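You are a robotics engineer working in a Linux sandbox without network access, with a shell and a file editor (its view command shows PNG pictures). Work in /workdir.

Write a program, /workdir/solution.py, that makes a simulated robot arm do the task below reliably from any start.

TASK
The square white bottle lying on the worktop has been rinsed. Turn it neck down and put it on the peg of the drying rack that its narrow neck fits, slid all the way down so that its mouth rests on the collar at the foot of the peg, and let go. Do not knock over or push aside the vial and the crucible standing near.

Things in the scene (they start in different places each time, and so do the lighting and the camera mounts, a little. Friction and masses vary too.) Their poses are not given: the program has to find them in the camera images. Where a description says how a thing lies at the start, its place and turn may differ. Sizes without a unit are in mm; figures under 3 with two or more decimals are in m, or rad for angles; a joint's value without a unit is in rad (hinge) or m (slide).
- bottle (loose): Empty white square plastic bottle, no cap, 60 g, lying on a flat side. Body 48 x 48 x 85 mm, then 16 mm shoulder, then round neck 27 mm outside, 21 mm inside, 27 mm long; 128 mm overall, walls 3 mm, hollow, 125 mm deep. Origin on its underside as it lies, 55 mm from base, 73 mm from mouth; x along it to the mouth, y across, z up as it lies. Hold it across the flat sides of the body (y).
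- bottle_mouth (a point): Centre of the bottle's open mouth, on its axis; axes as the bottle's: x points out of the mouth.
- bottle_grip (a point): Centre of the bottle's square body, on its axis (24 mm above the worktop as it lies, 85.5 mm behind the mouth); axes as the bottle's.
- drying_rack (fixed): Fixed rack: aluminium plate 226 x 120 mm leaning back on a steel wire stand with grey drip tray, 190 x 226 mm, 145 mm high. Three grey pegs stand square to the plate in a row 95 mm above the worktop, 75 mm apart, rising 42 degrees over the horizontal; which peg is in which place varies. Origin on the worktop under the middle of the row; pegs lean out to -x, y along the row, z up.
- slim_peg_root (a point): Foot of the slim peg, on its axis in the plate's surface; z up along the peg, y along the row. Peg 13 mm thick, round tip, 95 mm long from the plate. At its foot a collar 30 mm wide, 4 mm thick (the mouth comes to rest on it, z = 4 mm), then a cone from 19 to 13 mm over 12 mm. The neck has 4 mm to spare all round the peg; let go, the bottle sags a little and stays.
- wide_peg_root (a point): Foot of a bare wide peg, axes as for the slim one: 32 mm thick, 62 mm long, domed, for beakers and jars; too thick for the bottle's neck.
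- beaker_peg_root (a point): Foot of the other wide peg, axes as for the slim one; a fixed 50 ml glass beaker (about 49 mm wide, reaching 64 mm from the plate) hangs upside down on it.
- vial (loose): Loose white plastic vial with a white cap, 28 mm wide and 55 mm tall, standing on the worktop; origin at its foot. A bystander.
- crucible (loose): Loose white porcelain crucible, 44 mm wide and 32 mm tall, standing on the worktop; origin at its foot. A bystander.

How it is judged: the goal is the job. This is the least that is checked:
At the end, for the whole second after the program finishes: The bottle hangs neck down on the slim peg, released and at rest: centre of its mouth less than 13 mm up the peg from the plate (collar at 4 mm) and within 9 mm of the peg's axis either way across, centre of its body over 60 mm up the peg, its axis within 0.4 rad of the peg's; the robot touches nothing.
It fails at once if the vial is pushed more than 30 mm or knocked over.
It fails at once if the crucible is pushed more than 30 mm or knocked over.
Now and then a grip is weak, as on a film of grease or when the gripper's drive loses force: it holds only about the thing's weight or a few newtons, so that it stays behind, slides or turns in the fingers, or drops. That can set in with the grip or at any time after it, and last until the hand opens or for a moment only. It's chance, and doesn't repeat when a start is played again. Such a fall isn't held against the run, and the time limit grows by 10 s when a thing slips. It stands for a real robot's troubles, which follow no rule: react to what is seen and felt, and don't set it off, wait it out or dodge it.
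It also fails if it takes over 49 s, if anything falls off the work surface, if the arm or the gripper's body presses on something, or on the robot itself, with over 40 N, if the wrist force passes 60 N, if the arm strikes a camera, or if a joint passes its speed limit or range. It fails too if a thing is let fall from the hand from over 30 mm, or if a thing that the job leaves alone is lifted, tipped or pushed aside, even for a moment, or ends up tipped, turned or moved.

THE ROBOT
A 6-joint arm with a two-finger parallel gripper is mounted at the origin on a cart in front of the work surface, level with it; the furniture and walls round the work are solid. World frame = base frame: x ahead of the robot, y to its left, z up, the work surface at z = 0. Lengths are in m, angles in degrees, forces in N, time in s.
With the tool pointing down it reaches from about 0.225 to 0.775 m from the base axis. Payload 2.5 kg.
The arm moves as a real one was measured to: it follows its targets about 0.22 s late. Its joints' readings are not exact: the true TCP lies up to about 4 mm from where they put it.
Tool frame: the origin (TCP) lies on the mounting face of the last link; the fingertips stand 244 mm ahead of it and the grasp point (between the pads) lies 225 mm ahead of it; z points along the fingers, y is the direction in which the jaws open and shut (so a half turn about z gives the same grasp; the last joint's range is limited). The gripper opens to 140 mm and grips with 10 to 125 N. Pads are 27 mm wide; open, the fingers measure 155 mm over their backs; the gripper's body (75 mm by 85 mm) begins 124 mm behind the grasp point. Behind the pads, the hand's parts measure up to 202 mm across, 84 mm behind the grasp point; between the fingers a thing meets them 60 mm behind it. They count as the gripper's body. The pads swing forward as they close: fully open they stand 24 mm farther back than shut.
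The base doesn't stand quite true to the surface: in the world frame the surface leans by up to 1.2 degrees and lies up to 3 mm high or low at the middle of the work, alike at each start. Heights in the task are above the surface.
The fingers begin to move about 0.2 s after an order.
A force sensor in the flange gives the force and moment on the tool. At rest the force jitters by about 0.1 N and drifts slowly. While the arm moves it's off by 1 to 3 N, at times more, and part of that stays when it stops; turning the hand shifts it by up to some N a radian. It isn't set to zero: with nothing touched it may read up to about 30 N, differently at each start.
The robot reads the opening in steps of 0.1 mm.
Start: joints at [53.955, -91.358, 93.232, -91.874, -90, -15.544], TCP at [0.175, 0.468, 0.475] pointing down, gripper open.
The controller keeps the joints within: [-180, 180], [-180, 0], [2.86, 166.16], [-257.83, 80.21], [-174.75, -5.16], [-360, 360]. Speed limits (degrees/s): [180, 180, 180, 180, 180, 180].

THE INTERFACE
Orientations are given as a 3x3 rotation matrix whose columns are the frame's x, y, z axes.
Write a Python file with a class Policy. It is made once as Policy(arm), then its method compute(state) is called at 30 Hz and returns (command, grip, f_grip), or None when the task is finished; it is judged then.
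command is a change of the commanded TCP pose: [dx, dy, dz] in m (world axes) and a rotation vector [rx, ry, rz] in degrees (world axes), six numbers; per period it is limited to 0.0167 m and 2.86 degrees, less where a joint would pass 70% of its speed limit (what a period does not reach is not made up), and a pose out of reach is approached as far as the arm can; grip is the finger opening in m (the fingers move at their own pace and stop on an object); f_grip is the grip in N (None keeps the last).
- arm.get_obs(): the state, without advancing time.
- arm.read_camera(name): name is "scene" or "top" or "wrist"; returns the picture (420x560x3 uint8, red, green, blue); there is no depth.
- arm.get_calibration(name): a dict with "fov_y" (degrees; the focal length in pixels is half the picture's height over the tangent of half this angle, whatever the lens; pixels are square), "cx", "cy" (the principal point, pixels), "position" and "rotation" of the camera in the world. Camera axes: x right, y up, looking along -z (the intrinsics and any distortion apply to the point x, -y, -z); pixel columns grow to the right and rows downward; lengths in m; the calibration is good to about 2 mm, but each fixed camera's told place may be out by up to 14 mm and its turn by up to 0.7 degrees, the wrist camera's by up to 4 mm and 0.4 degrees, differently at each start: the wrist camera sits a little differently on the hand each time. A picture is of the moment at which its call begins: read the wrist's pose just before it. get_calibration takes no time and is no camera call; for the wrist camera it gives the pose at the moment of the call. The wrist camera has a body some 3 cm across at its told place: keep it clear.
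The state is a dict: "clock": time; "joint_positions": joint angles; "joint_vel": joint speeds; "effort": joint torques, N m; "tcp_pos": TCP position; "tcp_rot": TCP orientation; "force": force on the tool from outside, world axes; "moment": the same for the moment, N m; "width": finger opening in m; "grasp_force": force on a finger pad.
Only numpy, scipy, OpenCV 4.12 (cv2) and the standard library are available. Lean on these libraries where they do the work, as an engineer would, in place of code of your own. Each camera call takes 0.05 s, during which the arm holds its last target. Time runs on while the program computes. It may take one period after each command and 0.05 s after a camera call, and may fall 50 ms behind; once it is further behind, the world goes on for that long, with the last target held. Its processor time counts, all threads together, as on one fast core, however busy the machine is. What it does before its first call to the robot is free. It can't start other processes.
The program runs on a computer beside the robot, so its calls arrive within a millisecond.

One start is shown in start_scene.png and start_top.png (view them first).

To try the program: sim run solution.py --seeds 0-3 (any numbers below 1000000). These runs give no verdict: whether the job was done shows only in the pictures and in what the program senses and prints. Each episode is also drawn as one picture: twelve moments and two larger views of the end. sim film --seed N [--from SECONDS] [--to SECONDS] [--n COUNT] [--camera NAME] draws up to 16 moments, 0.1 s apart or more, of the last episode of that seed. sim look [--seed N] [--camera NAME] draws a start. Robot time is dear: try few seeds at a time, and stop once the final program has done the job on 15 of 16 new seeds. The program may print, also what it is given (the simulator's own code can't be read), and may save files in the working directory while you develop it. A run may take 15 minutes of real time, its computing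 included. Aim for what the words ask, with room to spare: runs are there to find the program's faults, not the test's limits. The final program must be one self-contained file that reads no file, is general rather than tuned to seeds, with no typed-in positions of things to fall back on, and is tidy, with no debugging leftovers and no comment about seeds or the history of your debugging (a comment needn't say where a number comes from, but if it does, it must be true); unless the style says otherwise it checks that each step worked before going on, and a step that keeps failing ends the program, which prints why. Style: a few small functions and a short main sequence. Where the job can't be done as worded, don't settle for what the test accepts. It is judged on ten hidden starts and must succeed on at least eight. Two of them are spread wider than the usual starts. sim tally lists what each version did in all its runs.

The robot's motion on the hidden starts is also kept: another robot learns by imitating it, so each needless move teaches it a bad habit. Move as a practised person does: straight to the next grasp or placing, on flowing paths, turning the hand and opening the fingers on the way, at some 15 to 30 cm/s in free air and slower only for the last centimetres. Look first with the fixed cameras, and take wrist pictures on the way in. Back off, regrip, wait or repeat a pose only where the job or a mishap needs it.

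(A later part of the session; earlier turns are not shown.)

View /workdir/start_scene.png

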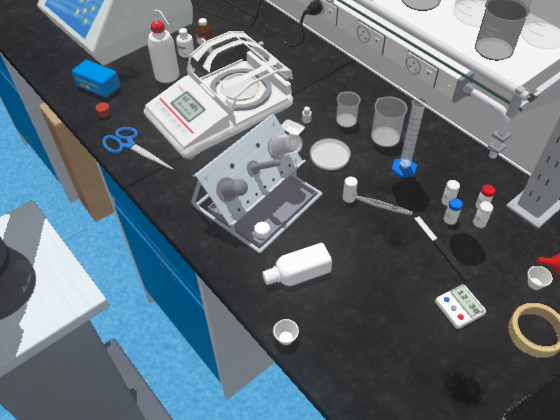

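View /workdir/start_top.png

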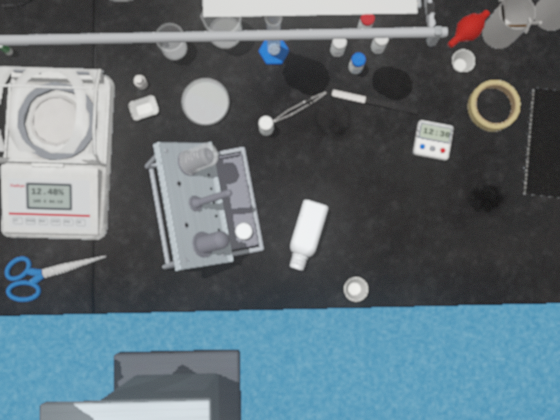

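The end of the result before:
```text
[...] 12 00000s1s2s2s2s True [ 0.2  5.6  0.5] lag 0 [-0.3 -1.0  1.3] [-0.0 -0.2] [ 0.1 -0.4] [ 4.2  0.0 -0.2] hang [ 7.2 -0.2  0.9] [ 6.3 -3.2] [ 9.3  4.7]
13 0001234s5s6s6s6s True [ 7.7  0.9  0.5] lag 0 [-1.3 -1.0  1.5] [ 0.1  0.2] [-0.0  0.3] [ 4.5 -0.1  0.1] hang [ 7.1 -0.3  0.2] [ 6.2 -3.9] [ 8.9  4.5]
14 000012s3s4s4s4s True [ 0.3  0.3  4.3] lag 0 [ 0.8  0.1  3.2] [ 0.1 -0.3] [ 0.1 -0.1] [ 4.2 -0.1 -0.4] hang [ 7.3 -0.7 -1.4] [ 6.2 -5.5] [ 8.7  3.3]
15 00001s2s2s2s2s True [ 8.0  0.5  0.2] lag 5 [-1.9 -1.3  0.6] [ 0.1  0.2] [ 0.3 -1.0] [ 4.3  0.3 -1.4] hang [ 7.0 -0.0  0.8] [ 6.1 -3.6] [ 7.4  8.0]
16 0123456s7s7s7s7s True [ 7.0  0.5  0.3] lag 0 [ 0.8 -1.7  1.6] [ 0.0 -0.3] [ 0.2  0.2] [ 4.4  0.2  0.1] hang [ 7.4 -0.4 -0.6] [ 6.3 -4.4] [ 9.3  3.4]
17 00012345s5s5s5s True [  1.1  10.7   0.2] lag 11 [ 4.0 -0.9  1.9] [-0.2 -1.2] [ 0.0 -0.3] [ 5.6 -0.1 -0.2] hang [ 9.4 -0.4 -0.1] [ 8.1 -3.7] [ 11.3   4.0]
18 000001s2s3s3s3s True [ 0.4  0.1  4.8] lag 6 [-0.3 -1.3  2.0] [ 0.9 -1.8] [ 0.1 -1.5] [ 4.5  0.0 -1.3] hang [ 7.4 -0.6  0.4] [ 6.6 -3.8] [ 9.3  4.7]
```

```bash
cd /workdir; cat > inj.txt <<'E'

_W = Policy
class Policy(_W):
    t0 = None; done = False
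    def compute(s, st):
        out = super().compute(st); r = s.robot; ph = s.phase(); t = st['clock']
        if out is None: return out
        trig = dict(A='carry' in ph, B='carry' in ph and r.hand()[2, 3] > .17, C='carry' in ph, D='carry' in ph and r.hand()[2, 3] > .17, E=r.threaded)[MODE]
        if trig and s.t0 is None:
            s.t0 = t
            if MODE == 'C': r.aim = np.array([0, .006, .006])
        if s.t0 is not None and not s.done:
            if MODE in 'AB' and t < s.t0 + .7: out = (out[0], .056, out[2])
            if MODE == 'D': s.done = True; return s.throw()
            if MODE == 'E':
                if out[1] > 0: s.done = True
                else: out = (out[0], .0485, out[2])
        return out
    def throw(s):
        s.robot.held = s.robot.held.copy(); s.robot.misses = 3
        return s.commands.throw(Mishap('injected'))
E
for m in A:20 B:21 C:22 D:23 E:24; do (cat solution.py wrap.txt; echo "MODE='${m%:*}'"; cat inj.txt) > inj.py; echo == $m; sim run inj.py --seeds ${m#*:}; done
```

```text
== A:20
seed 20: ran (15.22 s, 0.1 s of it while the program computed)
  peaks (forces smoothed over 0.04 s; joint_speed as a share of its limit): {'wrist_N': 47.61, 'joint_speed': 0.45}
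  printed:
    At 5.7 s: the bottle slipped in the fingers.
    The bottle hangs on the slim peg, its mouth 6.0 mm from the plate.
    log 19
seed 20 drawn, picture: /workdir/pics/film_22_20.png
1 run
== B:21
seed 21: ran (17.33 s, 0.22 s of it while the program computed)
  peaks (forces smoothed over 0.04 s; joint_speed as a share of its limit): {'wrist_N': 10.78, 'joint_speed': 0.37}
  printed:
    At 7.0 s: the bottle slipped in the fingers.
    At 7.2 s: the bottle slipped out of the fingers.
    The bottle hangs on the slim peg, its mouth 8.5 mm from the plate.
    log 20
seed 21 drawn, picture: /workdir/pics/film_23_21.png
1 run
== C:22
seed 22: ran (15.64 s, 0.09 s of it while the program computed)
  peaks (forces smoothed over 0.04 s; joint_speed as a share of its limit): {'wrist_N': 18.16, 'joint_speed': 0.38}
  printed:
    At 8.2 s: the bottle stuck short of the collar.
    At 9.7 s: the bottle stuck short of the collar.
    The bottle hangs on the slim peg, its mouth 6.7 mm from the plate.
    log 21
seed 22 drawn, picture: /workdir/pics/film_24_22.png
1 run
== D:23
seed 23: stopped at 8.04 s: the force at the wrist passed 60 N (8.04 s, 0.12 s of it while the program computed)
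  peaks (forces smoothed over 0.04 s; joint_speed as a share of its limit): {'wrist_N': 60.08, 'joint_speed': 0.45}
  printed:
    At 6.2 s: injected.
seed 23 drawn, picture: /workdir/pics/film_25_23.png
1 run
== E:24
seed 24: ran (14.32 s, 0.08 s of it while the program computed)
  peaks (forces smoothed over 0.04 s; joint_speed as a share of its limit): {'wrist_N': 3.68, 'joint_speed': 0.39}
  printed:
    The bottle hangs on the slim peg, its mouth 7.8 mm from the plate.
    log 22
seed 24 drawn, picture: /workdir/pics/film_26_24.png
1 run
```

```bash
cd /workdir; cat > f.py <<'E'
import pickle,sys,numpy as np
np.set_printoptions(precision=1,suppress=True,linewidth=250,sign=' ',floatmode='fixed')
L,P=pickle.load(open(f'd/r{sys.argv[1]}.pkl','rb'));U=np.r_[[1e3]*3,[57.3]*3]
S=[l for l in L if float(sys.argv[2])<=l['st']['clock']<=float(sys.argv[3])];f0=S[0]['st']['force']
for l in S[::int(sys.argv[4])]:
    st=l['st'];print('%.2f p%d'%(st['clock'],l['n']-1),l['ph'][-24:].ljust(24),l['q']*U[:5],l['hand'][:3,3]*1e3,'w%.1f g%.0f'%(st['width']*1e3,st['grasp_force']),st['force']-f0,l['held'][[0,2,4]]*U[[0,2,4]],l['miss'],l['lying'][:4]*U[:4])
E
python3 f.py 19 4.7 8.6 2; sim film --seed 23 --from 5.8 --to 8.04 --n 8
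```

```text
4.72 p10 ck_up/close_fingers/hold [ 500.8 -337.6   30.9  166.2    0.0] [ 500.8 -337.7   36.5] w68.0 g0 [ 0.0  0.0  0.0] [ 0.0 -5.0  0.0] 0 [ 500.7 -337.6   26.0  166.2]
4.78 p10 ck_up/close_fingers/hold [ 500.8 -337.6   30.9  166.2    0.0] [ 500.8 -337.6   34.1] w68.0 g0 [ 0.3 -0.1  0.7] [ 0.0 -5.0  0.0] 0 [ 500.7 -337.6   26.0  166.2]
4.85 p10 ck_up/close_fingers/hold [ 500.8 -337.6   30.9  166.2    0.0] [ 500.8 -337.6   32.7] w68.0 g0 [ 0.3 -0.2  0.3] [ 0.0 -5.0  0.0] 0 [ 500.7 -337.6   26.0  166.2]
4.92 p10 ck_up/close_fingers/hold [ 500.8 -337.6   30.9  166.2    0.0] [ 500.8 -337.6   31.9] w68.0 g0 [-0.1 -0.1  0.6] [ 0.0 -5.0  0.0] 0 [ 500.7 -337.6   26.0  166.2]
4.98 p10 ck_up/close_fingers/hold [ 500.8 -337.6   30.9  166.2    0.0] [ 500.8 -337.6   31.5] w68.0 g0 [ 0.1 -0.0  0.5] [ 0.0 -5.0  0.0] 0 [ 500.7 -337.6   26.0  166.2]
5.05 p10 ck_up/close_fingers/hold [ 500.8 -337.6   30.9  166.2    0.0] [ 500.8 -337.6   31.2] w62.0 g0 [-0.1 -0.5  0.6] [ 0.0 -5.0  0.0] 0 [ 500.7 -337.6   26.0  166.2]
5.12 p10 art/hang_up/carry/follow [ 500.8 -337.6   31.9  166.2    0.0] [ 500.8 -337.7   31.1] w47.3 g25 [-0.6 -1.1  4.2] [ 0.0 -5.0  0.0] 0 [ 500.7 -337.6   26.0  166.2]
5.23 p11 art/hang_up/carry/follow [ 500.8 -337.6   35.3  166.2    0.0] [ 500.8 -337.7   31.3] w47.3 g25 [-0.1 -0.6  0.8] [ 0.1 -4.9  1.0] 0 [ 500.7 -337.6   26.0  166.2]
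5.30 p11 art/hang_up/carry/follow [ 500.8 -337.6   42.6  166.2    0.0] [ 500.7 -337.6   31.4] w47.3 g25 [-0.3 -0.3 -0.2] [ 0.1 -4.9  1.0] 0 [ 500.7 -337.6   26.0  166.2]
5.37 p11 art/hang_up/carry/follow [ 500.8 -337.6   53.3  166.2    0.0] [ 500.7 -337.5   32.6] w55.2 g0 [-0.2 -0.6 -0.3] [ 0.1 -4.9  1.0] 0 [ 500.7 -337.6   26.0  166.2]
5.48 p12 art/hang_up/carry/follow [ 500.8 -337.6   67.5  166.2    0.0] [ 500.7 -337.5   39.7] w56.0 g0 [-0.4 -1.0  0.3] [ 0.1 -7.5  1.0] 0 [ 500.7 -337.6   26.0  166.2]
5.55 p12 art/hang_up/carry/follow [ 500.8 -337.6   85.1  166.2    0.0] [ 500.8 -337.6   45.3] w56.0 g0 [-0.4 -0.7 -0.3] [ 0.1 -7.5  1.0] 0 [ 500.7 -337.6   26.0  166.2]
5.62 p12 art/hang_up/carry/follow [ 500.8 -337.4  106.2  165.9    0.0] [ 500.8 -337.6   52.8] w56.0 g0 [-0.6 -0.3 -0.7] [ 0.1 -7.5  1.0] 0 [ 500.7 -337.6   26.0  166.2]
5.73 p13 recover/lay_down/follow  [ 500.8 -337.6   57.8  166.2   -0.1] [ 501.0 -337.8   73.9] w56.0 g0 [-0.7 -0.3  1.2] [  0.1 -31.5   1.0] 0 [ 500.7 -337.6   26.0  166.2]
5.80 p13 recover/lay_down/follow  [ 501.1 -337.7   57.7  166.2   -0.6] [ 501.6 -338.3   85.1] w56.0 g0 [-0.1 -0.0  4.1] [  0.1 -31.5   1.0] 0 [ 500.7 -337.6   26.0  166.2]
5.87 p13 recover/lay_down/follow  [ 501.3 -337.8   57.6  166.2   -0.9] [ 501.8 -338.5   84.6] w56.0 g0 [ 0.0 -0.2  3.1] [  0.1 -31.5   1.0] 0 [ 500.7 -337.6   26.0  166.2]
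5.93 p13 recover/lay_down/follow  [ 501.3 -337.8   57.4  166.2   -1.0] [ 501.4 -338.1   76.3] w56.0 g0 [ 0.3 -0.2 -0.4] [  0.1 -31.5   1.0] 0 [ 500.7 -337.6   26.0  166.2]
6.00 p13 recover/lay_down/hold    [ 501.3 -337.8   57.4  166.2   -1.0] [ 501.2 -337.9   69.0] w56.0 g0 [-0.2  0.1 -0.2] [  0.1 -31.5   1.0] 0 [ 500.7 -337.6   26.0  166.2]
6.07 p13 recover/lay_down/hold    [ 501.3 -337.8   57.4  166.2   -1.0] [ 501.2 -337.8   64.2] w50.0 g0 [ 0.2 -0.2 -0.2] [  0.1 -31.5   1.0] 0 [ 500.7 -337.6   26.0  166.2]
6.13 p13 recover/lay_down/hold    [ 501.3 -337.8   57.4  166.2   -1.0] [ 501.8 -338.5   62.9] w46.6 g24 [-7.3  5.7 40.6] [  0.1 -31.5   1.0] 0 [ 500.7 -337.6   26.0  166.2]
6.20 p13 recover/lay_down/hold    [ 501.3 -337.8   57.4  166.2   -1.0] [ 502.3 -339.0   62.6] w46.6 g24 [-6.5  6.4 40.6] [  0.1 -31.5   1.0] 0 [ 500.7 -337.6   26.0  166.2]
6.27 p13 recover/lay_down/hold    [ 501.3 -337.8   57.4  166.2   -1.0] [ 502.5 -339.1   62.1] w46.6 g25 [-10.1   9.1  51.2] [  0.1 -31.5   1.0] 0 [ 500.7 -337.6   26.0  166.2]
6.33 p13 ecover/open_fingers/hold [ 501.3 -337.8   57.4  166.2   -1.0] [ 501.8 -338.4   59.7] w46.2 g30 [-0.2 -1.4  2.6] [  0.1 -31.5   1.0] 0 [ 500.7 -337.6   26.0  166.2]
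6.40 p13 ecover/open_fingers/hold [ 501.3 -337.8   57.4  166.2   -1.0] [ 501.5 -338.1   58.4] w46.2 g31 [ 0.4 -0.9  3.3] [  0.1 -31.5   1.0] 0 [ 500.7 -337.6   26.0  166.2]
6.47 p13 ecover/open_fingers/hold [ 501.3 -337.8   57.4  166.2   -1.0] [ 501.4 -338.0   58.0] w46.7 g22 [ 0.3 -1.0  2.8] [  0.1 -31.5   1.0] 0 [ 500.7 -337.6   26.0  166.2]
6.53 p13 ecover/open_fingers/hold [ 501.3 -337.8   57.4  166.2   -1.0] [ 501.4 -338.0   57.8] w46.9 g21 [ 0.1 -0.7  2.5] [  0.1 -31.5   1.0] 0 [ 500.7 -337.6   26.0  166.2]
6.60 p14 r/hang_up/pick_up/follow [ 501.3 -337.8   57.4  166.2   -0.9] [ 501.3 -337.8   57.6] w60.9 g0 [ 0.2 -0.6  0.4] [  0.1 -31.5   1.0] 0 [ 501.7 -337.9   26.2  166.2]
6.72 p14 r/hang_up/pick_up/follow [ 501.6 -337.9   56.0  166.2   -0.1] [ 501.3 -337.8   57.4] w68.0 g0 [ 0.2 -0.3  0.5] [  0.1 -31.5   1.0] 0 [ 501.7 -337.9   26.2  166.2]
6.78 p14 r/hang_up/pick_up/follow [ 501.7 -337.9   49.2  166.2    0.0] [ 501.4 -337.8   57.4] w68.0 g0 [ 0.2 -0.5  0.5] [  0.1 -31.5   1.0] 0 [ 501.7 -337.9   26.2  166.2]
6.85 p14 r/hang_up/pick_up/follow [ 501.7 -337.9   42.2  166.2    0.0] [ 501.5 -337.9   56.9] w68.0 g0 [ 0.2 -0.7  0.9] [  0.1 -31.5   1.0] 0 [ 501.7 -337.9   26.2  166.2]
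6.92 p14 r/hang_up/pick_up/follow [ 501.7 -337.9   37.8  166.2    0.0] [ 501.6 -338.0   54.5] w68.0 g0 [ 0.0 -0.3  0.7] [  0.1 -31.5   1.0] 0 [ 501.7 -337.9   26.2  166.2]
6.98 p14 r/hang_up/pick_up/follow [ 501.7 -337.9   34.5  166.2    0.0] [ 501.6 -338.0   50.5] w68.0 g0 [-0.5 -0.3  1.0] [  0.1 -31.5   1.0] 0 [ 501.7 -337.9   26.2  166.2]
7.05 p14 r/hang_up/pick_up/follow [ 501.7 -337.9   32.4  166.2    0.0] [ 501.7 -337.9   46.0] w68.0 g0 [-0.5 -0.3  1.3] [  0.1 -31.5   1.0] 0 [ 501.7 -337.9   26.2  166.2]
7.12 p14 r/hang_up/pick_up/follow [ 501.7 -337.9   31.3  166.2    0.0] [ 501.6 -337.9   41.7] w68.0 g0 [ 0.4 -0.6  0.5] [  0.1 -31.5   1.0] 0 [ 501.7 -337.9   26.2  166.2]
7.18 p14 ck_up/close_fingers/hold [ 501.7 -337.9   31.2  166.2    0.0] [ 501.6 -337.9   38.1] w68.0 g0 [ 0.3 -0.2  0.3] [  0.1 -31.5   1.0] 0 [ 501.7 -337.9   26.2  166.2]
7.25 p14 ck_up/close_fingers/hold [ 501.7 -337.9   31.2  166.2    0.0] [ 501.6 -337.9   35.5] w68.0 g0 [ 0.1 -0.3 -0.1] [  0.1 -31.5   1.0] 0 [ 501.7 -337.9   26.2  166.2]
7.32 p14 ck_up/close_fingers/hold [ 501.7 -337.9   31.2  166.2    0.0] [ 501.6 -337.8   33.7] w68.0 g0 [-0.3 -0.0 -0.6] [ 0.0 -5.0  0.0] 0 [ 501.7 -337.9   26.2  166.2]
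7.38 p14 ck_up/close_fingers/hold [ 501.7 -337.9   31.2  166.2    0.0] [ 501.6 -337.8   32.5] w68.0 g0 [-0.2 -0.5  0.5] [ 0.0 -5.0  0.0] 0 [ 501.7 -337.9   26.2  166.2]
7.45 p14 ck_up/close_fingers/hold [ 501.7 -337.9   31.2  166.2    0.0] [ 501.6 -337.8   32.0] w68.0 g0 [ 0.2 -0.1  0.8] [ 0.0 -5.0  0.0] 0 [ 501.7 -337.9   26.2  166.2]
7.52 p14 ck_up/close_fingers/hold [ 501.7 -337.9   31.2  166.2    0.0] [ 501.6 -337.8   31.7] w68.0 g0 [-0.2 -0.1  0.4] [ 0.0 -5.0  0.0] 0 [ 501.7 -337.9   26.2  166.2]
7.58 p14 ck_up/close_fingers/hold [ 501.7 -337.9   31.2  166.2    0.0] [ 501.6 -337.8   31.4] w54.0 g0 [-0.2 -0.3  0.0] [ 0.0 -5.0  0.0] 0 [ 501.7 -337.9   26.2  166.2]
7.65 p15 ver/hang_up/carry/follow [ 501.7 -337.9   33.3  166.2    0.0] [ 501.8 -338.0   31.5] w47.3 g26 [-0.0  0.4  2.0] [ 0.2 -5.1  1.0] 0 [ 501.7 -337.9   26.2  166.2]
7.77 p15 ver/hang_up/carry/follow [ 501.7 -337.9   38.8  166.2    0.0] [ 501.6 -337.9   31.5] w47.3 g25 [-0.3  0.3 -0.3] [ 0.2 -5.1  1.0] 0 [ 501.7 -337.9   26.2  166.2]
7.83 p15 ver/hang_up/carry/follow [ 501.7 -337.9   47.7  166.2    0.0] [ 501.6 -337.8   32.1] w47.3 g25 [ 0.1  0.3 -0.3] [ 0.2 -5.1  1.0] 0 [ 501.7 -337.9   26.2  166.2]
7.90 p16 ver/hang_up/carry/follow [ 501.7 -337.9   60.2  166.2    0.0] [ 501.5 -337.7   34.2] w47.3 g25 [ 0.2 -0.0 -0.8] [ 0.2 -5.1  1.0] 0 [ 501.7 -337.9   26.2  166.2]
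8.02 p16 ver/hang_up/carry/follow [ 501.7 -337.9   76.1  166.2    0.0] [ 501.6 -337.8   42.6] w47.3 g25 [-0.0  0.3 -0.5] [ 0.2 -5.1  1.0] 0 [ 501.7 -337.9   26.2  166.2]
8.08 p16 ver/hang_up/carry/follow [ 501.7 -337.9   95.5  166.2    0.0] [ 501.6 -337.8   48.9] w47.3 g25 [ 0.3  0.0 -1.0] [ 0.2 -5.1  1.0] 0 [ 501.7 -337.9   26.2  166.2]
8.15 p17 ver/hang_up/carry/follow [ 501.9 -336.5  117.8  163.5    0.0] [ 501.6 -337.8   58.0] w47.3 g25 [ 0.6  0.3 -1.8] [ 0.2 -5.1  1.0] 0 [ 501.7 -337.9   26.2  166.2]
8.27 p17 ver/hang_up/carry/follow [ 502.4 -333.7  133.5  157.8    0.0] [ 502.1 -338.2   80.9] w47.3 g25 [ 0.3 -0.6 -0.3] [ 0.2 -5.1  1.0] 0 [ 501.7 -337.9   26.2  166.2]
8.33 p17 ver/hang_up/carry/follow [ 502.9 -331.0  145.3  152.2    0.0] [ 502.2 -337.8   94.1] w47.3 g25 [-0.3  0.1  0.1] [ 0.2 -5.1  1.0] 0 [ 501.7 -337.9   26.2  166.2]
8.40 p18 ver/hang_up/carry/follow [ 503.4 -328.2  155.6  146.5    0.0] [ 502.4 -336.7  108.0] w47.3 g25 [-0.3  0.3 -0.3] [ 0.1 -5.1  1.0] 0 [ 501.7 -337.9   26.2  166.2]
8.52 p18 ver/hang_up/carry/follow [ 503.8 -325.4  164.9  140.8    0.0] [ 503.1 -333.7  130.5] w47.3 g25 [-0.1  0.7 -0.1] [ 0.1 -5.1  1.0] 0 [ 501.7 -337.9   26.2  166.2]
8.58 p18 ver/hang_up/carry/follow [ 504.3 -322.7  173.7  135.2    0.0] [ 503.3 -331.7  140.1] w47.3 g25 [-1.2 -0.3 -0.8] [ 0.1 -5.1  1.0] 0 [ 501.7 -337.9   26.2  166.2]
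picture: /workdir/pics/part_0_23.png
```

View /workdir/pics/part_0_23.png

```bash
cd /workdir; python3 f.py 20 6.4 10 4; python3 f.py 21 7.7 10.2 2; python3 f.py 22 9.5 12.5 5
```

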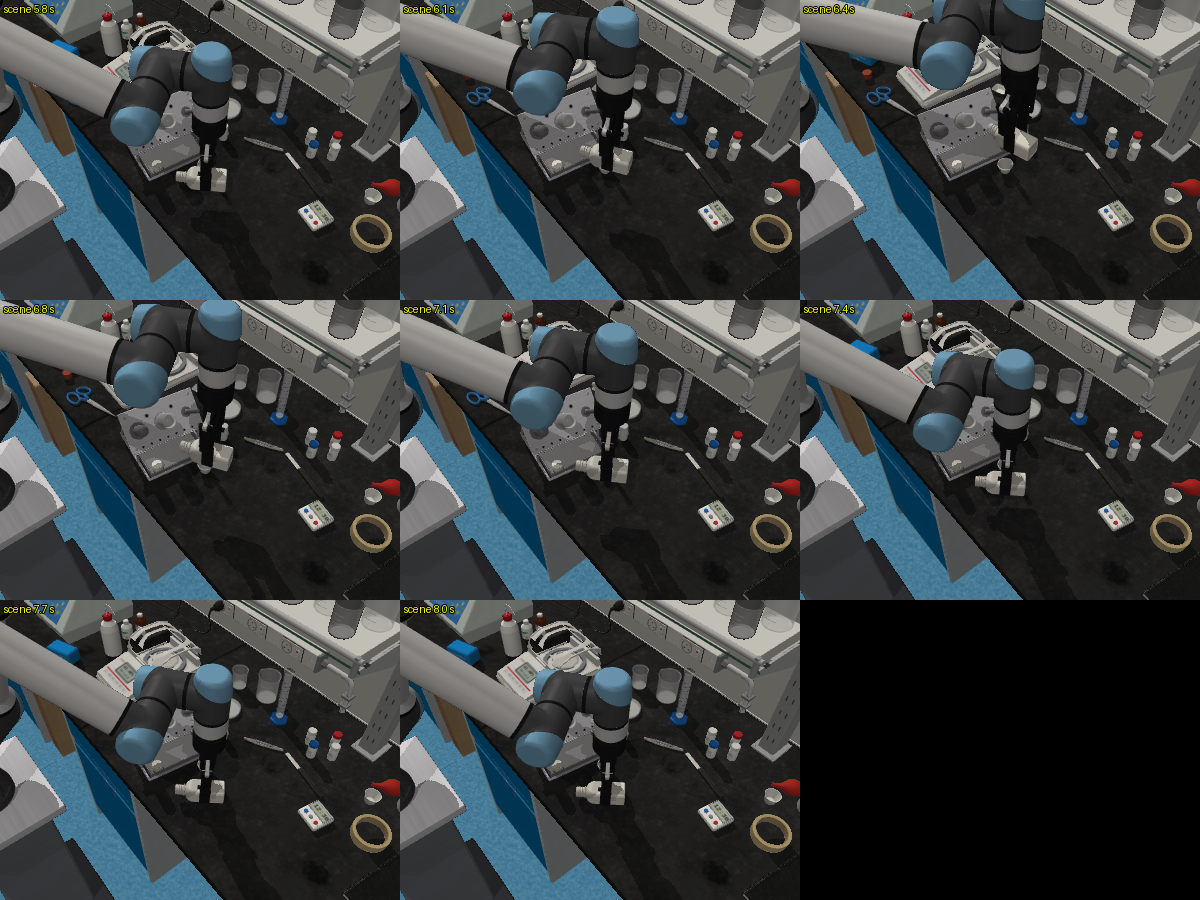

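```text
6.42 p15 art/hang_up/carry/follow [ 589.3 -300.5  238.6   80.4   26.4] [ 579.4 -312.8  229.4] w56.0 g0 [ 0.0  0.0  0.0] [ 0.5 -4.8 -0.5] 0 [ 471.4 -329.7   24.7   44.7]
6.61 p16 art/hang_up/carry/follow [ 590.3 -293.6  236.8   80.4   33.5] [ 586.8 -304.4  234.7] w56.0 g0 [ 0.3 -0.3 -0.6] [ 0.5 -4.8 -0.5] 1 [ 471.4 -329.7   24.7   44.7]
6.74 p17 art/hang_up/carry/follow [ 591.5 -285.7  233.1   80.4   38.8] [ 588.8 -299.2  235.7] w56.0 g0 [-0.9 -1.7  0.2] [ 0.5 -4.8 -0.5] 2 [ 471.4 -329.7   24.7   44.7]
6.92 p17 art/hang_up/carry/follow [ 593.2 -275.7  226.1   80.4   42.0] [ 590.6 -290.8  233.8] w56.0 g0 [ 0.1 -1.2 -0.5] [ 0.5 -4.8 -0.5] 2 [ 471.4 -329.7   24.7   44.7]
7.11 p18 recover/lay_down/follow  [ 590.9 -289.1  232.2   80.4   37.3] [ 592.4 -280.4  228.1] w37.8 g0 [ 0.4  0.1 -1.7] [ 0.5 -4.8 -0.5] 3 [ 471.4 -329.7   24.7   44.7]
7.24 p18 ecover/open_fingers/hold [ 592.4 -280.2  227.5   80.6   39.8] [ 592.2 -281.8  228.3] w4.5 g0 [ 0.2 -0.7 -0.6] [ 0.5 -4.8 -0.5] 3 [ 471.4 -329.7   24.7   44.7]
7.38 p18 ecover/open_fingers/hold [ 592.4 -280.2  227.5   80.6   39.8] [ 591.6 -284.8  229.7] w0.0 g0 [ 0.0 -2.8  0.5] [ 0.5 -4.8 -0.5] 3 [ 471.4 -329.7   24.7   44.7]
7.51 p18 ecover/open_fingers/hold [ 592.4 -280.2  227.5   80.6   39.8] [ 592.0 -282.0  228.1] w14.0 g0 [ 0.2 -1.9  0.1] [ 0.5 -4.8 -0.5] 3 [ 471.4 -329.7   24.7   44.7]
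7.64 p18 ecover/open_fingers/hold [ 592.4 -280.2  227.5   80.6   39.8] [ 592.3 -280.7  227.7] w47.4 g0 [-0.0 -1.5  0.5] [ 0.5 -4.8 -0.5] 3 [ 471.4 -329.7   24.7   44.7]
7.95 p20 r/hang_up/pick_up/follow [ 591.9 -280.2  231.8   80.6   39.6] [ 592.4 -280.2  227.5] w68.0 g0 [-0.1 -1.7 -0.2] [ 0.5 -4.8 -0.5] 3 [ 501.2 -284.6   24.5   77.3]
8.13 p20 r/hang_up/pick_up/follow [ 582.9 -280.6  243.3   80.2   35.7] [ 592.1 -280.2  229.2] w68.0 g0 [-0.3 -1.2 -1.0] [ 0.5 -4.8 -0.5] 3 [ 501.2 -284.6   24.5   77.3]
8.32 p21 r/hang_up/pick_up/follow [ 565.3 -281.5  248.8   79.6   28.0] [ 586.1 -280.6  238.2] w68.0 g0 [ 1.4 -1.6 -0.0] [ 0.5 -4.8 -0.5] 3 [ 501.3 -284.4   25.1   77.3]
8.45 p22 r/hang_up/pick_up/follow [ 540.7 -282.6  249.5   78.7   17.2] [ 576.2 -281.3  243.3] w68.0 g0 [ 0.9 -0.9 -0.5] [ 0.5 -4.8 -0.5] 3 [ 501.6 -284.5   25.2   77.2]
8.63 p22 r/hang_up/pick_up/follow [ 515.1 -283.8  229.6   77.7    6.0] [ 553.7 -283.4  246.6] w68.0 g0 [ 0.8 -0.4 -0.7] [ 0.5 -4.8 -0.5] 3 [ 501.6 -284.5   25.2   77.2]
8.82 p23 r/hang_up/pick_up/follow [ 503.5 -284.2  185.0   77.2    0.7] [ 525.8 -285.1  233.0] w68.0 g0 [-0.9 -1.9 -0.5] [ 0.5 -4.8 -0.5] 3 [ 502.1 -284.1   25.1   77.0]
8.95 p24 r/hang_up/pick_up/follow [ 502.1 -284.2  142.1   77.0    0.0] [ 512.7 -285.5  210.4] w68.0 g0 [-0.4 -1.6  1.3] [ 0.5 -4.8 -0.5] 3 [ 502.7 -284.1   24.6   76.9]
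9.13 p24 r/hang_up/pick_up/follow [ 502.5 -284.1  106.0   76.9    0.0] [ 504.9 -285.2  166.6] w68.0 g0 [-0.2 -0.7  0.5] [ 0.5 -4.8 -0.5] 3 [ 502.7 -284.1   24.6   76.9]
9.32 p25 r/hang_up/pick_up/follow [ 502.6 -284.1   77.1   76.9    0.0] [ 503.3 -284.8  123.7] w68.0 g0 [ 0.2 -0.1 -0.5] [ 0.5 -4.8 -0.5] 3 [ 502.8 -284.1   25.1   76.9]
9.45 p26 r/hang_up/pick_up/follow [ 502.7 -284.1   55.3   76.9    0.0] [ 503.2 -284.7   98.7] w68.0 g0 [ 0.6 -1.0 -0.2] [ 0.5 -4.8 -0.5] 3 [ 502.6 -283.9   26.1   76.8]
9.63 p26 r/hang_up/pick_up/follow [ 502.7 -284.0   40.7   76.8    0.0] [ 502.9 -284.4   69.4] w68.0 g0 [ 0.8 -0.7 -0.2] [ 0.5 -4.8 -0.5] 3 [ 502.6 -283.9   26.1   76.8]
9.82 p27 r/hang_up/pick_up/follow [ 502.6 -283.9   33.1   76.8    0.0] [ 502.8 -284.1   48.8] w68.0 g0 [ 0.6 -0.2 -0.9] [ 0.5 -4.8 -0.5] 3 [ 502.6 -283.8   27.0   76.9]
9.95 p27 ck_up/close_fingers/hold [ 502.6 -283.9   31.6   76.9    0.0] [ 502.7 -284.0   39.7] w68.0 g0 [ 0.8 -0.7 -0.2] [ 0.5 -4.8 -0.5] 3 [ 502.6 -283.8   27.0   76.9]
7.72 p21 start/hang_up/slide_on   [ 510.1 -242.9  223.6   93.0   43.1] [ 511.2 -253.0  230.0] w47.4 g25 [ 0.0  0.0  0.0] [ 0.9 -4.4 -1.0] 0 [ 412.7 -284.3   22.5   -5.3]
7.79 p21 start/hang_up/slide_on   [ 509.9 -240.9  221.9   93.0   43.1] [ 510.9 -249.8  228.0] w47.4 g25 [-0.6 -0.3 -0.5] [ 0.9 -4.4 -1.0] 0 [ 412.7 -284.3   22.5   -5.3]
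7.91 p22 start/hang_up/slide_on   [ 509.8 -239.0  220.0   93.0   43.1] [ 510.4 -245.3  225.0] w47.4 g25 [-0.3 -0.4 -0.6] [ 0.9 -4.1 -1.0] 0 [ 412.7 -284.3   22.5   -5.3]
7.97 p22 start/hang_up/slide_on   [ 509.7 -237.0  218.2   93.0   43.1] [ 510.2 -243.5  223.7] w47.4 g25 [-0.6 -1.0 -0.1] [ 0.9 -4.1 -1.0] 0 [ 412.7 -284.3   22.5   -5.3]
8.04 p22 start/hang_up/slide_on   [ 509.5 -235.1  216.4   93.0   43.1] [ 510.1 -241.8  222.4] w47.4 g25 [-0.5 -0.6  0.4] [ 0.9 -4.1 -1.0] 0 [ 412.7 -284.3   22.5   -5.3]
8.16 p23 start/hang_up/slide_on   [ 509.5 -233.1  214.5   93.0   43.1] [ 509.8 -238.7  219.7] w47.4 g25 [-0.8 -0.4  0.0] [ 0.9 -4.1 -1.0] 0 [ 412.7 -284.3   22.5   -5.3]
8.22 p23 recover                  [ 509.7 -237.5  218.7   93.0   43.1] [ 509.7 -237.5  218.7] w47.4 g25 [-0.9 -5.9  4.3] [ 0.9 -4.1 -1.0] 0 [ 412.7 -284.3   22.5   -5.3]
8.29 p23 recover/back_off/follow  [ 509.7 -238.5  219.6   93.0   43.1] [ 509.5 -236.7  218.2] w47.4 g25 [ -1.7 -10.1   6.8] [ 0.9 -4.1 -1.0] 0 [ 412.7 -284.3   22.5   -5.3]
8.36 p23 recover/back_off/follow  [ 509.9 -241.2  222.0   93.0   43.1] [ 509.3 -236.7  217.9] w47.4 g25 [-2.4 -8.4  2.2] [ 0.9 -4.1 -1.0] 0 [ 412.7 -284.3   22.5   -5.3]
8.43 p23 recover/back_off/follow  [ 510.1 -245.3  225.7   93.0   43.1] [ 509.3 -237.1  218.0] w47.4 g25 [-3.1 -4.8 -0.6] [ 0.9 -4.1 -1.0] 0 [ 412.7 -284.3   22.5   -5.3]
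8.49 p23 recover/back_off/follow  [ 510.3 -249.0  229.0   93.0   43.1] [ 509.6 -238.2  219.0] w47.4 g25 [-0.8 -0.3 -0.8] [ 0.9 -4.1 -1.0] 0 [ 412.7 -284.3   22.5   -5.3]
8.56 p23 recover/back_off/follow  [ 510.4 -251.9  231.7   93.0   43.1] [ 509.8 -240.5  221.2] w47.4 g25 [-1.3 -0.4 -0.9] [ 0.9 -4.1 -1.0] 0 [ 412.7 -284.3   22.5   -5.3]
8.62 p23 recover/back_off/follow  [ 510.5 -254.0  233.5   93.0   43.1] [ 510.0 -243.4  223.9] w47.4 g25 [-0.8  0.1 -0.5] [ 0.9 -4.1 -1.0] 0 [ 412.7 -284.3   22.5   -5.3]
8.69 p23 recover/back_off/follow  [ 510.6 -255.2  234.7   93.0   43.1] [ 510.2 -246.4  226.6] w47.4 g25 [-0.7 -0.2 -0.3] [ 0.9 -4.1 -1.0] 0 [ 412.7 -284.3   22.5   -5.3]
8.76 p23 recover/back_off/follow  [ 510.6 -255.7  235.1   93.0   43.1] [ 510.3 -249.2  229.2] w47.4 g25 [-0.8 -0.7 -0.3] [ 0.9 -4.1 -1.0] 0 [ 412.7 -284.3   22.5   -5.3]
8.82 p24 recover/aim_again/follow [ 510.5 -254.7  234.2   93.0   43.1] [ 510.4 -251.5  231.2] w47.4 g25 [ 0.2 -1.3 -0.3] [ 0.7 -4.1 -0.9] 0 [ 412.7 -284.3   22.5   -5.3]
8.94 p24 recover/aim_again/follow [ 510.3 -251.4  230.8   93.0   43.1] [ 510.5 -253.9  233.4] w47.4 g25 [-0.3 -0.1 -0.1] [ 0.7 -4.1 -0.9] 0 [ 412.7 -284.3   22.5   -5.3]
9.01 p24 recover/aim_again/follow [ 509.9 -247.3  226.7   93.0   43.0] [ 510.5 -254.3  233.8] w47.4 g25 [-0.3 -0.6 -0.1] [ 0.7 -4.1 -0.9] 0 [ 412.7 -284.3   22.5   -5.3]
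9.07 p25 recover/aim_again/follow [ 509.7 -244.7  224.1   92.9   43.0] [ 510.5 -253.5  232.9] w47.4 g25 [-0.3 -1.0 -0.1] [ 0.7 -4.1 -0.9] 0 [ 412.7 -284.3   22.5   -5.3]
9.19 p25 recover/slide_on         [ 509.7 -242.7  222.3   92.9   43.0] [ 510.1 -249.9  229.3] w47.4 g25 [-0.6  0.2 -0.1] [ 0.7 -4.1 -0.9] 0 [ 412.7 -284.3   22.5   -5.3]
9.26 p25 recover/slide_on         [ 509.6 -240.8  220.5   92.9   43.0] [ 510.0 -247.9  227.3] w47.4 g25 [-0.1 -0.8 -0.2] [ 0.7 -4.1 -0.9] 0 [ 412.7 -284.3   22.5   -5.3]
9.32 p26 recover/slide_on         [ 509.5 -238.8  218.7   92.9   43.0] [ 509.9 -246.0  225.4] w47.4 g25 [-0.3 -0.5 -0.2] [ 0.7 -4.1 -0.9] 0 [ 412.7 -284.3   22.5   -5.3]
9.44 p26 recover/slide_on         [ 509.4 -236.9  216.9   92.9   43.0] [ 509.7 -242.8  222.4] w47.4 g25 [ 0.2 -0.7 -0.2] [ 0.7 -4.1 -0.9] 0 [ 412.7 -284.3   22.5   -5.3]
9.51 p26 recover/slide_on         [ 509.2 -234.9  215.1   92.9   43.0] [ 509.6 -241.3  221.0] w47.4 g25 [-0.3 -0.4 -0.4] [ 0.7 -4.1 -0.9] 0 [ 412.7 -284.3   22.5   -5.3]
9.57 p27 recover/slide_on         [ 509.1 -232.7  213.2   92.9   43.0] [ 509.5 -239.7  219.5] w47.4 g25 [-0.4 -0.8  0.1] [ 0.7 -4.1 -0.9] 0 [ 412.7 -284.3   22.5   -5.3]
9.69 p27 recover/slide_on         [ 509.0 -229.9  210.7   92.9   43.0] [ 509.2 -237.2  217.2] w47.4 g25 [-2.4 -7.0  3.3] [ 0.7 -4.1 -0.9] 0 [ 412.7 -284.3   22.5   -5.3]
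9.76 p27 recover/back_off/follow  [ 509.1 -237.1  217.1   92.9   43.1] [ 508.9 -236.2  216.3] w47.4 g25 [ -5.1 -10.4   5.1] [ 0.7 -4.1 -0.9] 0 [ 412.7 -284.3   22.5   -5.3]
9.82 p27 recover/back_off/follow  [ 509.2 -238.9  218.8   92.9   43.1] [ 508.6 -235.0  215.0] w47.4 g25 [-6.3 -7.2 -0.7] [ 0.7 -4.1 -0.9] 0 [ 412.7 -284.3   22.5   -5.3]
9.89 p27 recover/back_off/follow  [ 509.4 -242.4  221.9   92.9   43.1] [ 508.4 -235.2  214.6] w47.4 g25 [-5.4 -3.6 -3.1] [ 0.7 -4.1 -0.9] 0 [ 412.7 -284.3   22.5   -5.3]
9.96 p27 recover/back_off/follow  [ 509.6 -246.7  225.8   92.9   43.1] [ 508.7 -236.4  215.9] w47.4 g26 [-1.2 -1.5 -0.6] [ 0.7 -4.1 -0.9] 0 [ 412.7 -284.3   22.5   -5.3]
10.03 p27 recover/back_off/follow  [ 509.8 -250.3  229.1   92.9   43.1] [ 509.2 -238.3  218.0] w47.4 g26 [-0.0 -0.3 -0.7] [ 0.7 -4.1 -0.9] 0 [ 412.7 -284.3   22.5   -5.3]
10.09 p27 recover/back_off/follow  [ 509.9 -253.1  231.6   92.9   43.1] [ 509.4 -241.1  220.6] w47.4 g26 [ 0.4  0.0 -0.7] [ 0.7 -4.1 -0.9] 0 [ 412.7 -284.3   22.5   -5.3]
10.16 p27 recover/back_off/follow  [ 510.0 -255.0  233.3   92.9   43.1] [ 509.5 -244.3  223.6] w47.4 g26 [-0.4  0.3 -0.5] [ 0.7 -4.1 -0.9] 0 [ 412.7 -284.3   22.5   -5.3]
9.50 p28 start/hang_up/slide_on   [ 412.3 -204.4  181.9   89.4   43.0] [ 412.2 -220.1  196.0] w47.3 g26 [ 0.0  0.0  0.0] [-0.8 -4.8 -0.9] 0 [ 418.4 -439.1   23.2  -35.3]
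9.72 p29 start/hang_up/slide_on   [ 412.4 -192.0  170.7   89.4   43.0] [ 412.4 -207.8  185.0] w48.4 g0 [ 0.1 -0.2  0.4] [-0.8 -4.8 -0.9] 0 [ 418.4 -439.1   23.2  -35.3]
9.93 p30 start/hang_up/slide_on   [ 412.5 -180.1  160.0   89.4   43.0] [ 412.5 -194.9  173.3] w48.4 g0 [ 0.3  0.8 -0.3] [-0.8 -4.8 -0.9] 1 [ 418.4 -439.1   23.2  -35.3]
10.15 p31 start/hang_up/slide_on   [ 412.6 -174.0  154.4   89.4   43.0] [ 412.6 -182.8  162.3] w48.4 g0 [-0.3  1.5 -0.6] [-0.8 -4.8 -0.9] 2 [ 418.4 -439.1   23.2  -35.3]
10.37 p32 start/hang_up/slide_on   [ 412.6 -171.7  152.3   89.4   43.0] [ 412.6 -175.5  155.7] w48.4 g0 [ 0.4  0.9 -0.4] [  7.5 -17.9 -12.3] 0 [ 418.4 -439.1   23.2  -35.3]
10.53 p33 start/hang_up/slide_on   [ 412.6 -170.2  151.0   89.4   43.0] [ 412.6 -172.7  153.3] w48.4 g0 [ 0.3  0.1 -0.5] [  0.9 -17.6 -12.0] 0 [ 418.4 -439.1   23.2  -35.3]
10.75 p33 start/hang_up/slide_on   [ 412.6 -168.7  149.6   89.4   43.0] [ 412.6 -170.8  151.5] w48.4 g0 [ 0.3  1.3  0.0] [  0.9 -17.6 -12.0] 0 [ 418.4 -439.1   23.2  -35.3]
10.97 p34 start/hang_up/slide_on   [ 412.6 -167.2  148.3   89.4   43.0] [ 412.6 -169.1  150.0] w48.4 g0 [ 0.7  1.0 -0.2] [ -2.0 -17.5 -12.3] 0 [ 418.4 -439.1   23.2  -35.3]
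11.18 p35 start/hang_up/slide_on   [ 412.6 -165.7  146.9   89.4   43.0] [ 412.6 -167.6  148.6] w48.4 g0 [ 0.5  0.8  0.3] [ -4.6 -17.4 -12.3] 0 [ 418.4 -439.1   23.2  -35.3]
11.40 p36 start/hang_up/slide_on   [ 412.6 -164.2  145.6   89.4   43.0] [ 412.6 -166.0  147.2] w48.4 g0 [ 0.4  0.6 -0.0] [ -6.9 -17.4 -12.5] 0 [ 418.4 -439.1   23.2  -35.3]
11.62 p37 start/hang_up/slide_on   [ 412.7 -162.8  144.3   89.4   43.0] [ 412.7 -164.4  145.8] w48.4 g0 [ 0.1  0.8 -0.1] [ -9.3 -17.1 -12.8] 0 [ 418.4 -439.1   23.2  -35.3]
11.78 p38 start/hang_up/slide_on   [ 412.6 -163.3  144.7   89.4   43.0] [ 412.6 -163.3  144.7] w48.4 g0 [ 0.4  0.9 -0.7] [-11.8 -17.4 -12.6] 0 [ 418.4 -439.1   23.2  -35.3]
12.00 p38 let_go/open_fingers/hold [ 412.6 -163.3  144.7   89.4   43.0] [ 412.6 -162.6  144.1] w48.4 g0 [ 0.7  0.3 -0.4] [-11.8 -17.4 -12.6] 0 [ 418.4 -439.1   23.2  -35.3]
12.17 p38 rt/hang_up/let_go/follow [ 412.6 -162.3  145.8   89.4   43.0] [ 412.6 -163.1  144.6] w67.5 g0 [ 0.4  0.9  0.1] [-11.8 -17.4 -12.6] 0 [ 418.4 -439.1   23.2  -35.3]
12.33 p38 rt/hang_up/let_go/follow [ 412.7 -153.2  155.6   89.4   43.0] [ 412.6 -162.4  145.5] w68.0 g0 [ 0.1  1.1 -0.8] [-11.8 -17.4 -12.6] 0 [ 418.4 -439.1   23.2  -35.3]
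12.50 p38 rt/hang_up/let_go/follow [ 412.9 -138.7  171.1   89.4   43.0] [ 412.7 -156.6  151.8] w68.0 g0 [ 0.6  0.4 -1.0] [-11.8 -17.4 -12.6] 0 [ 418.4 -439.1   23.2  -35.3]
```

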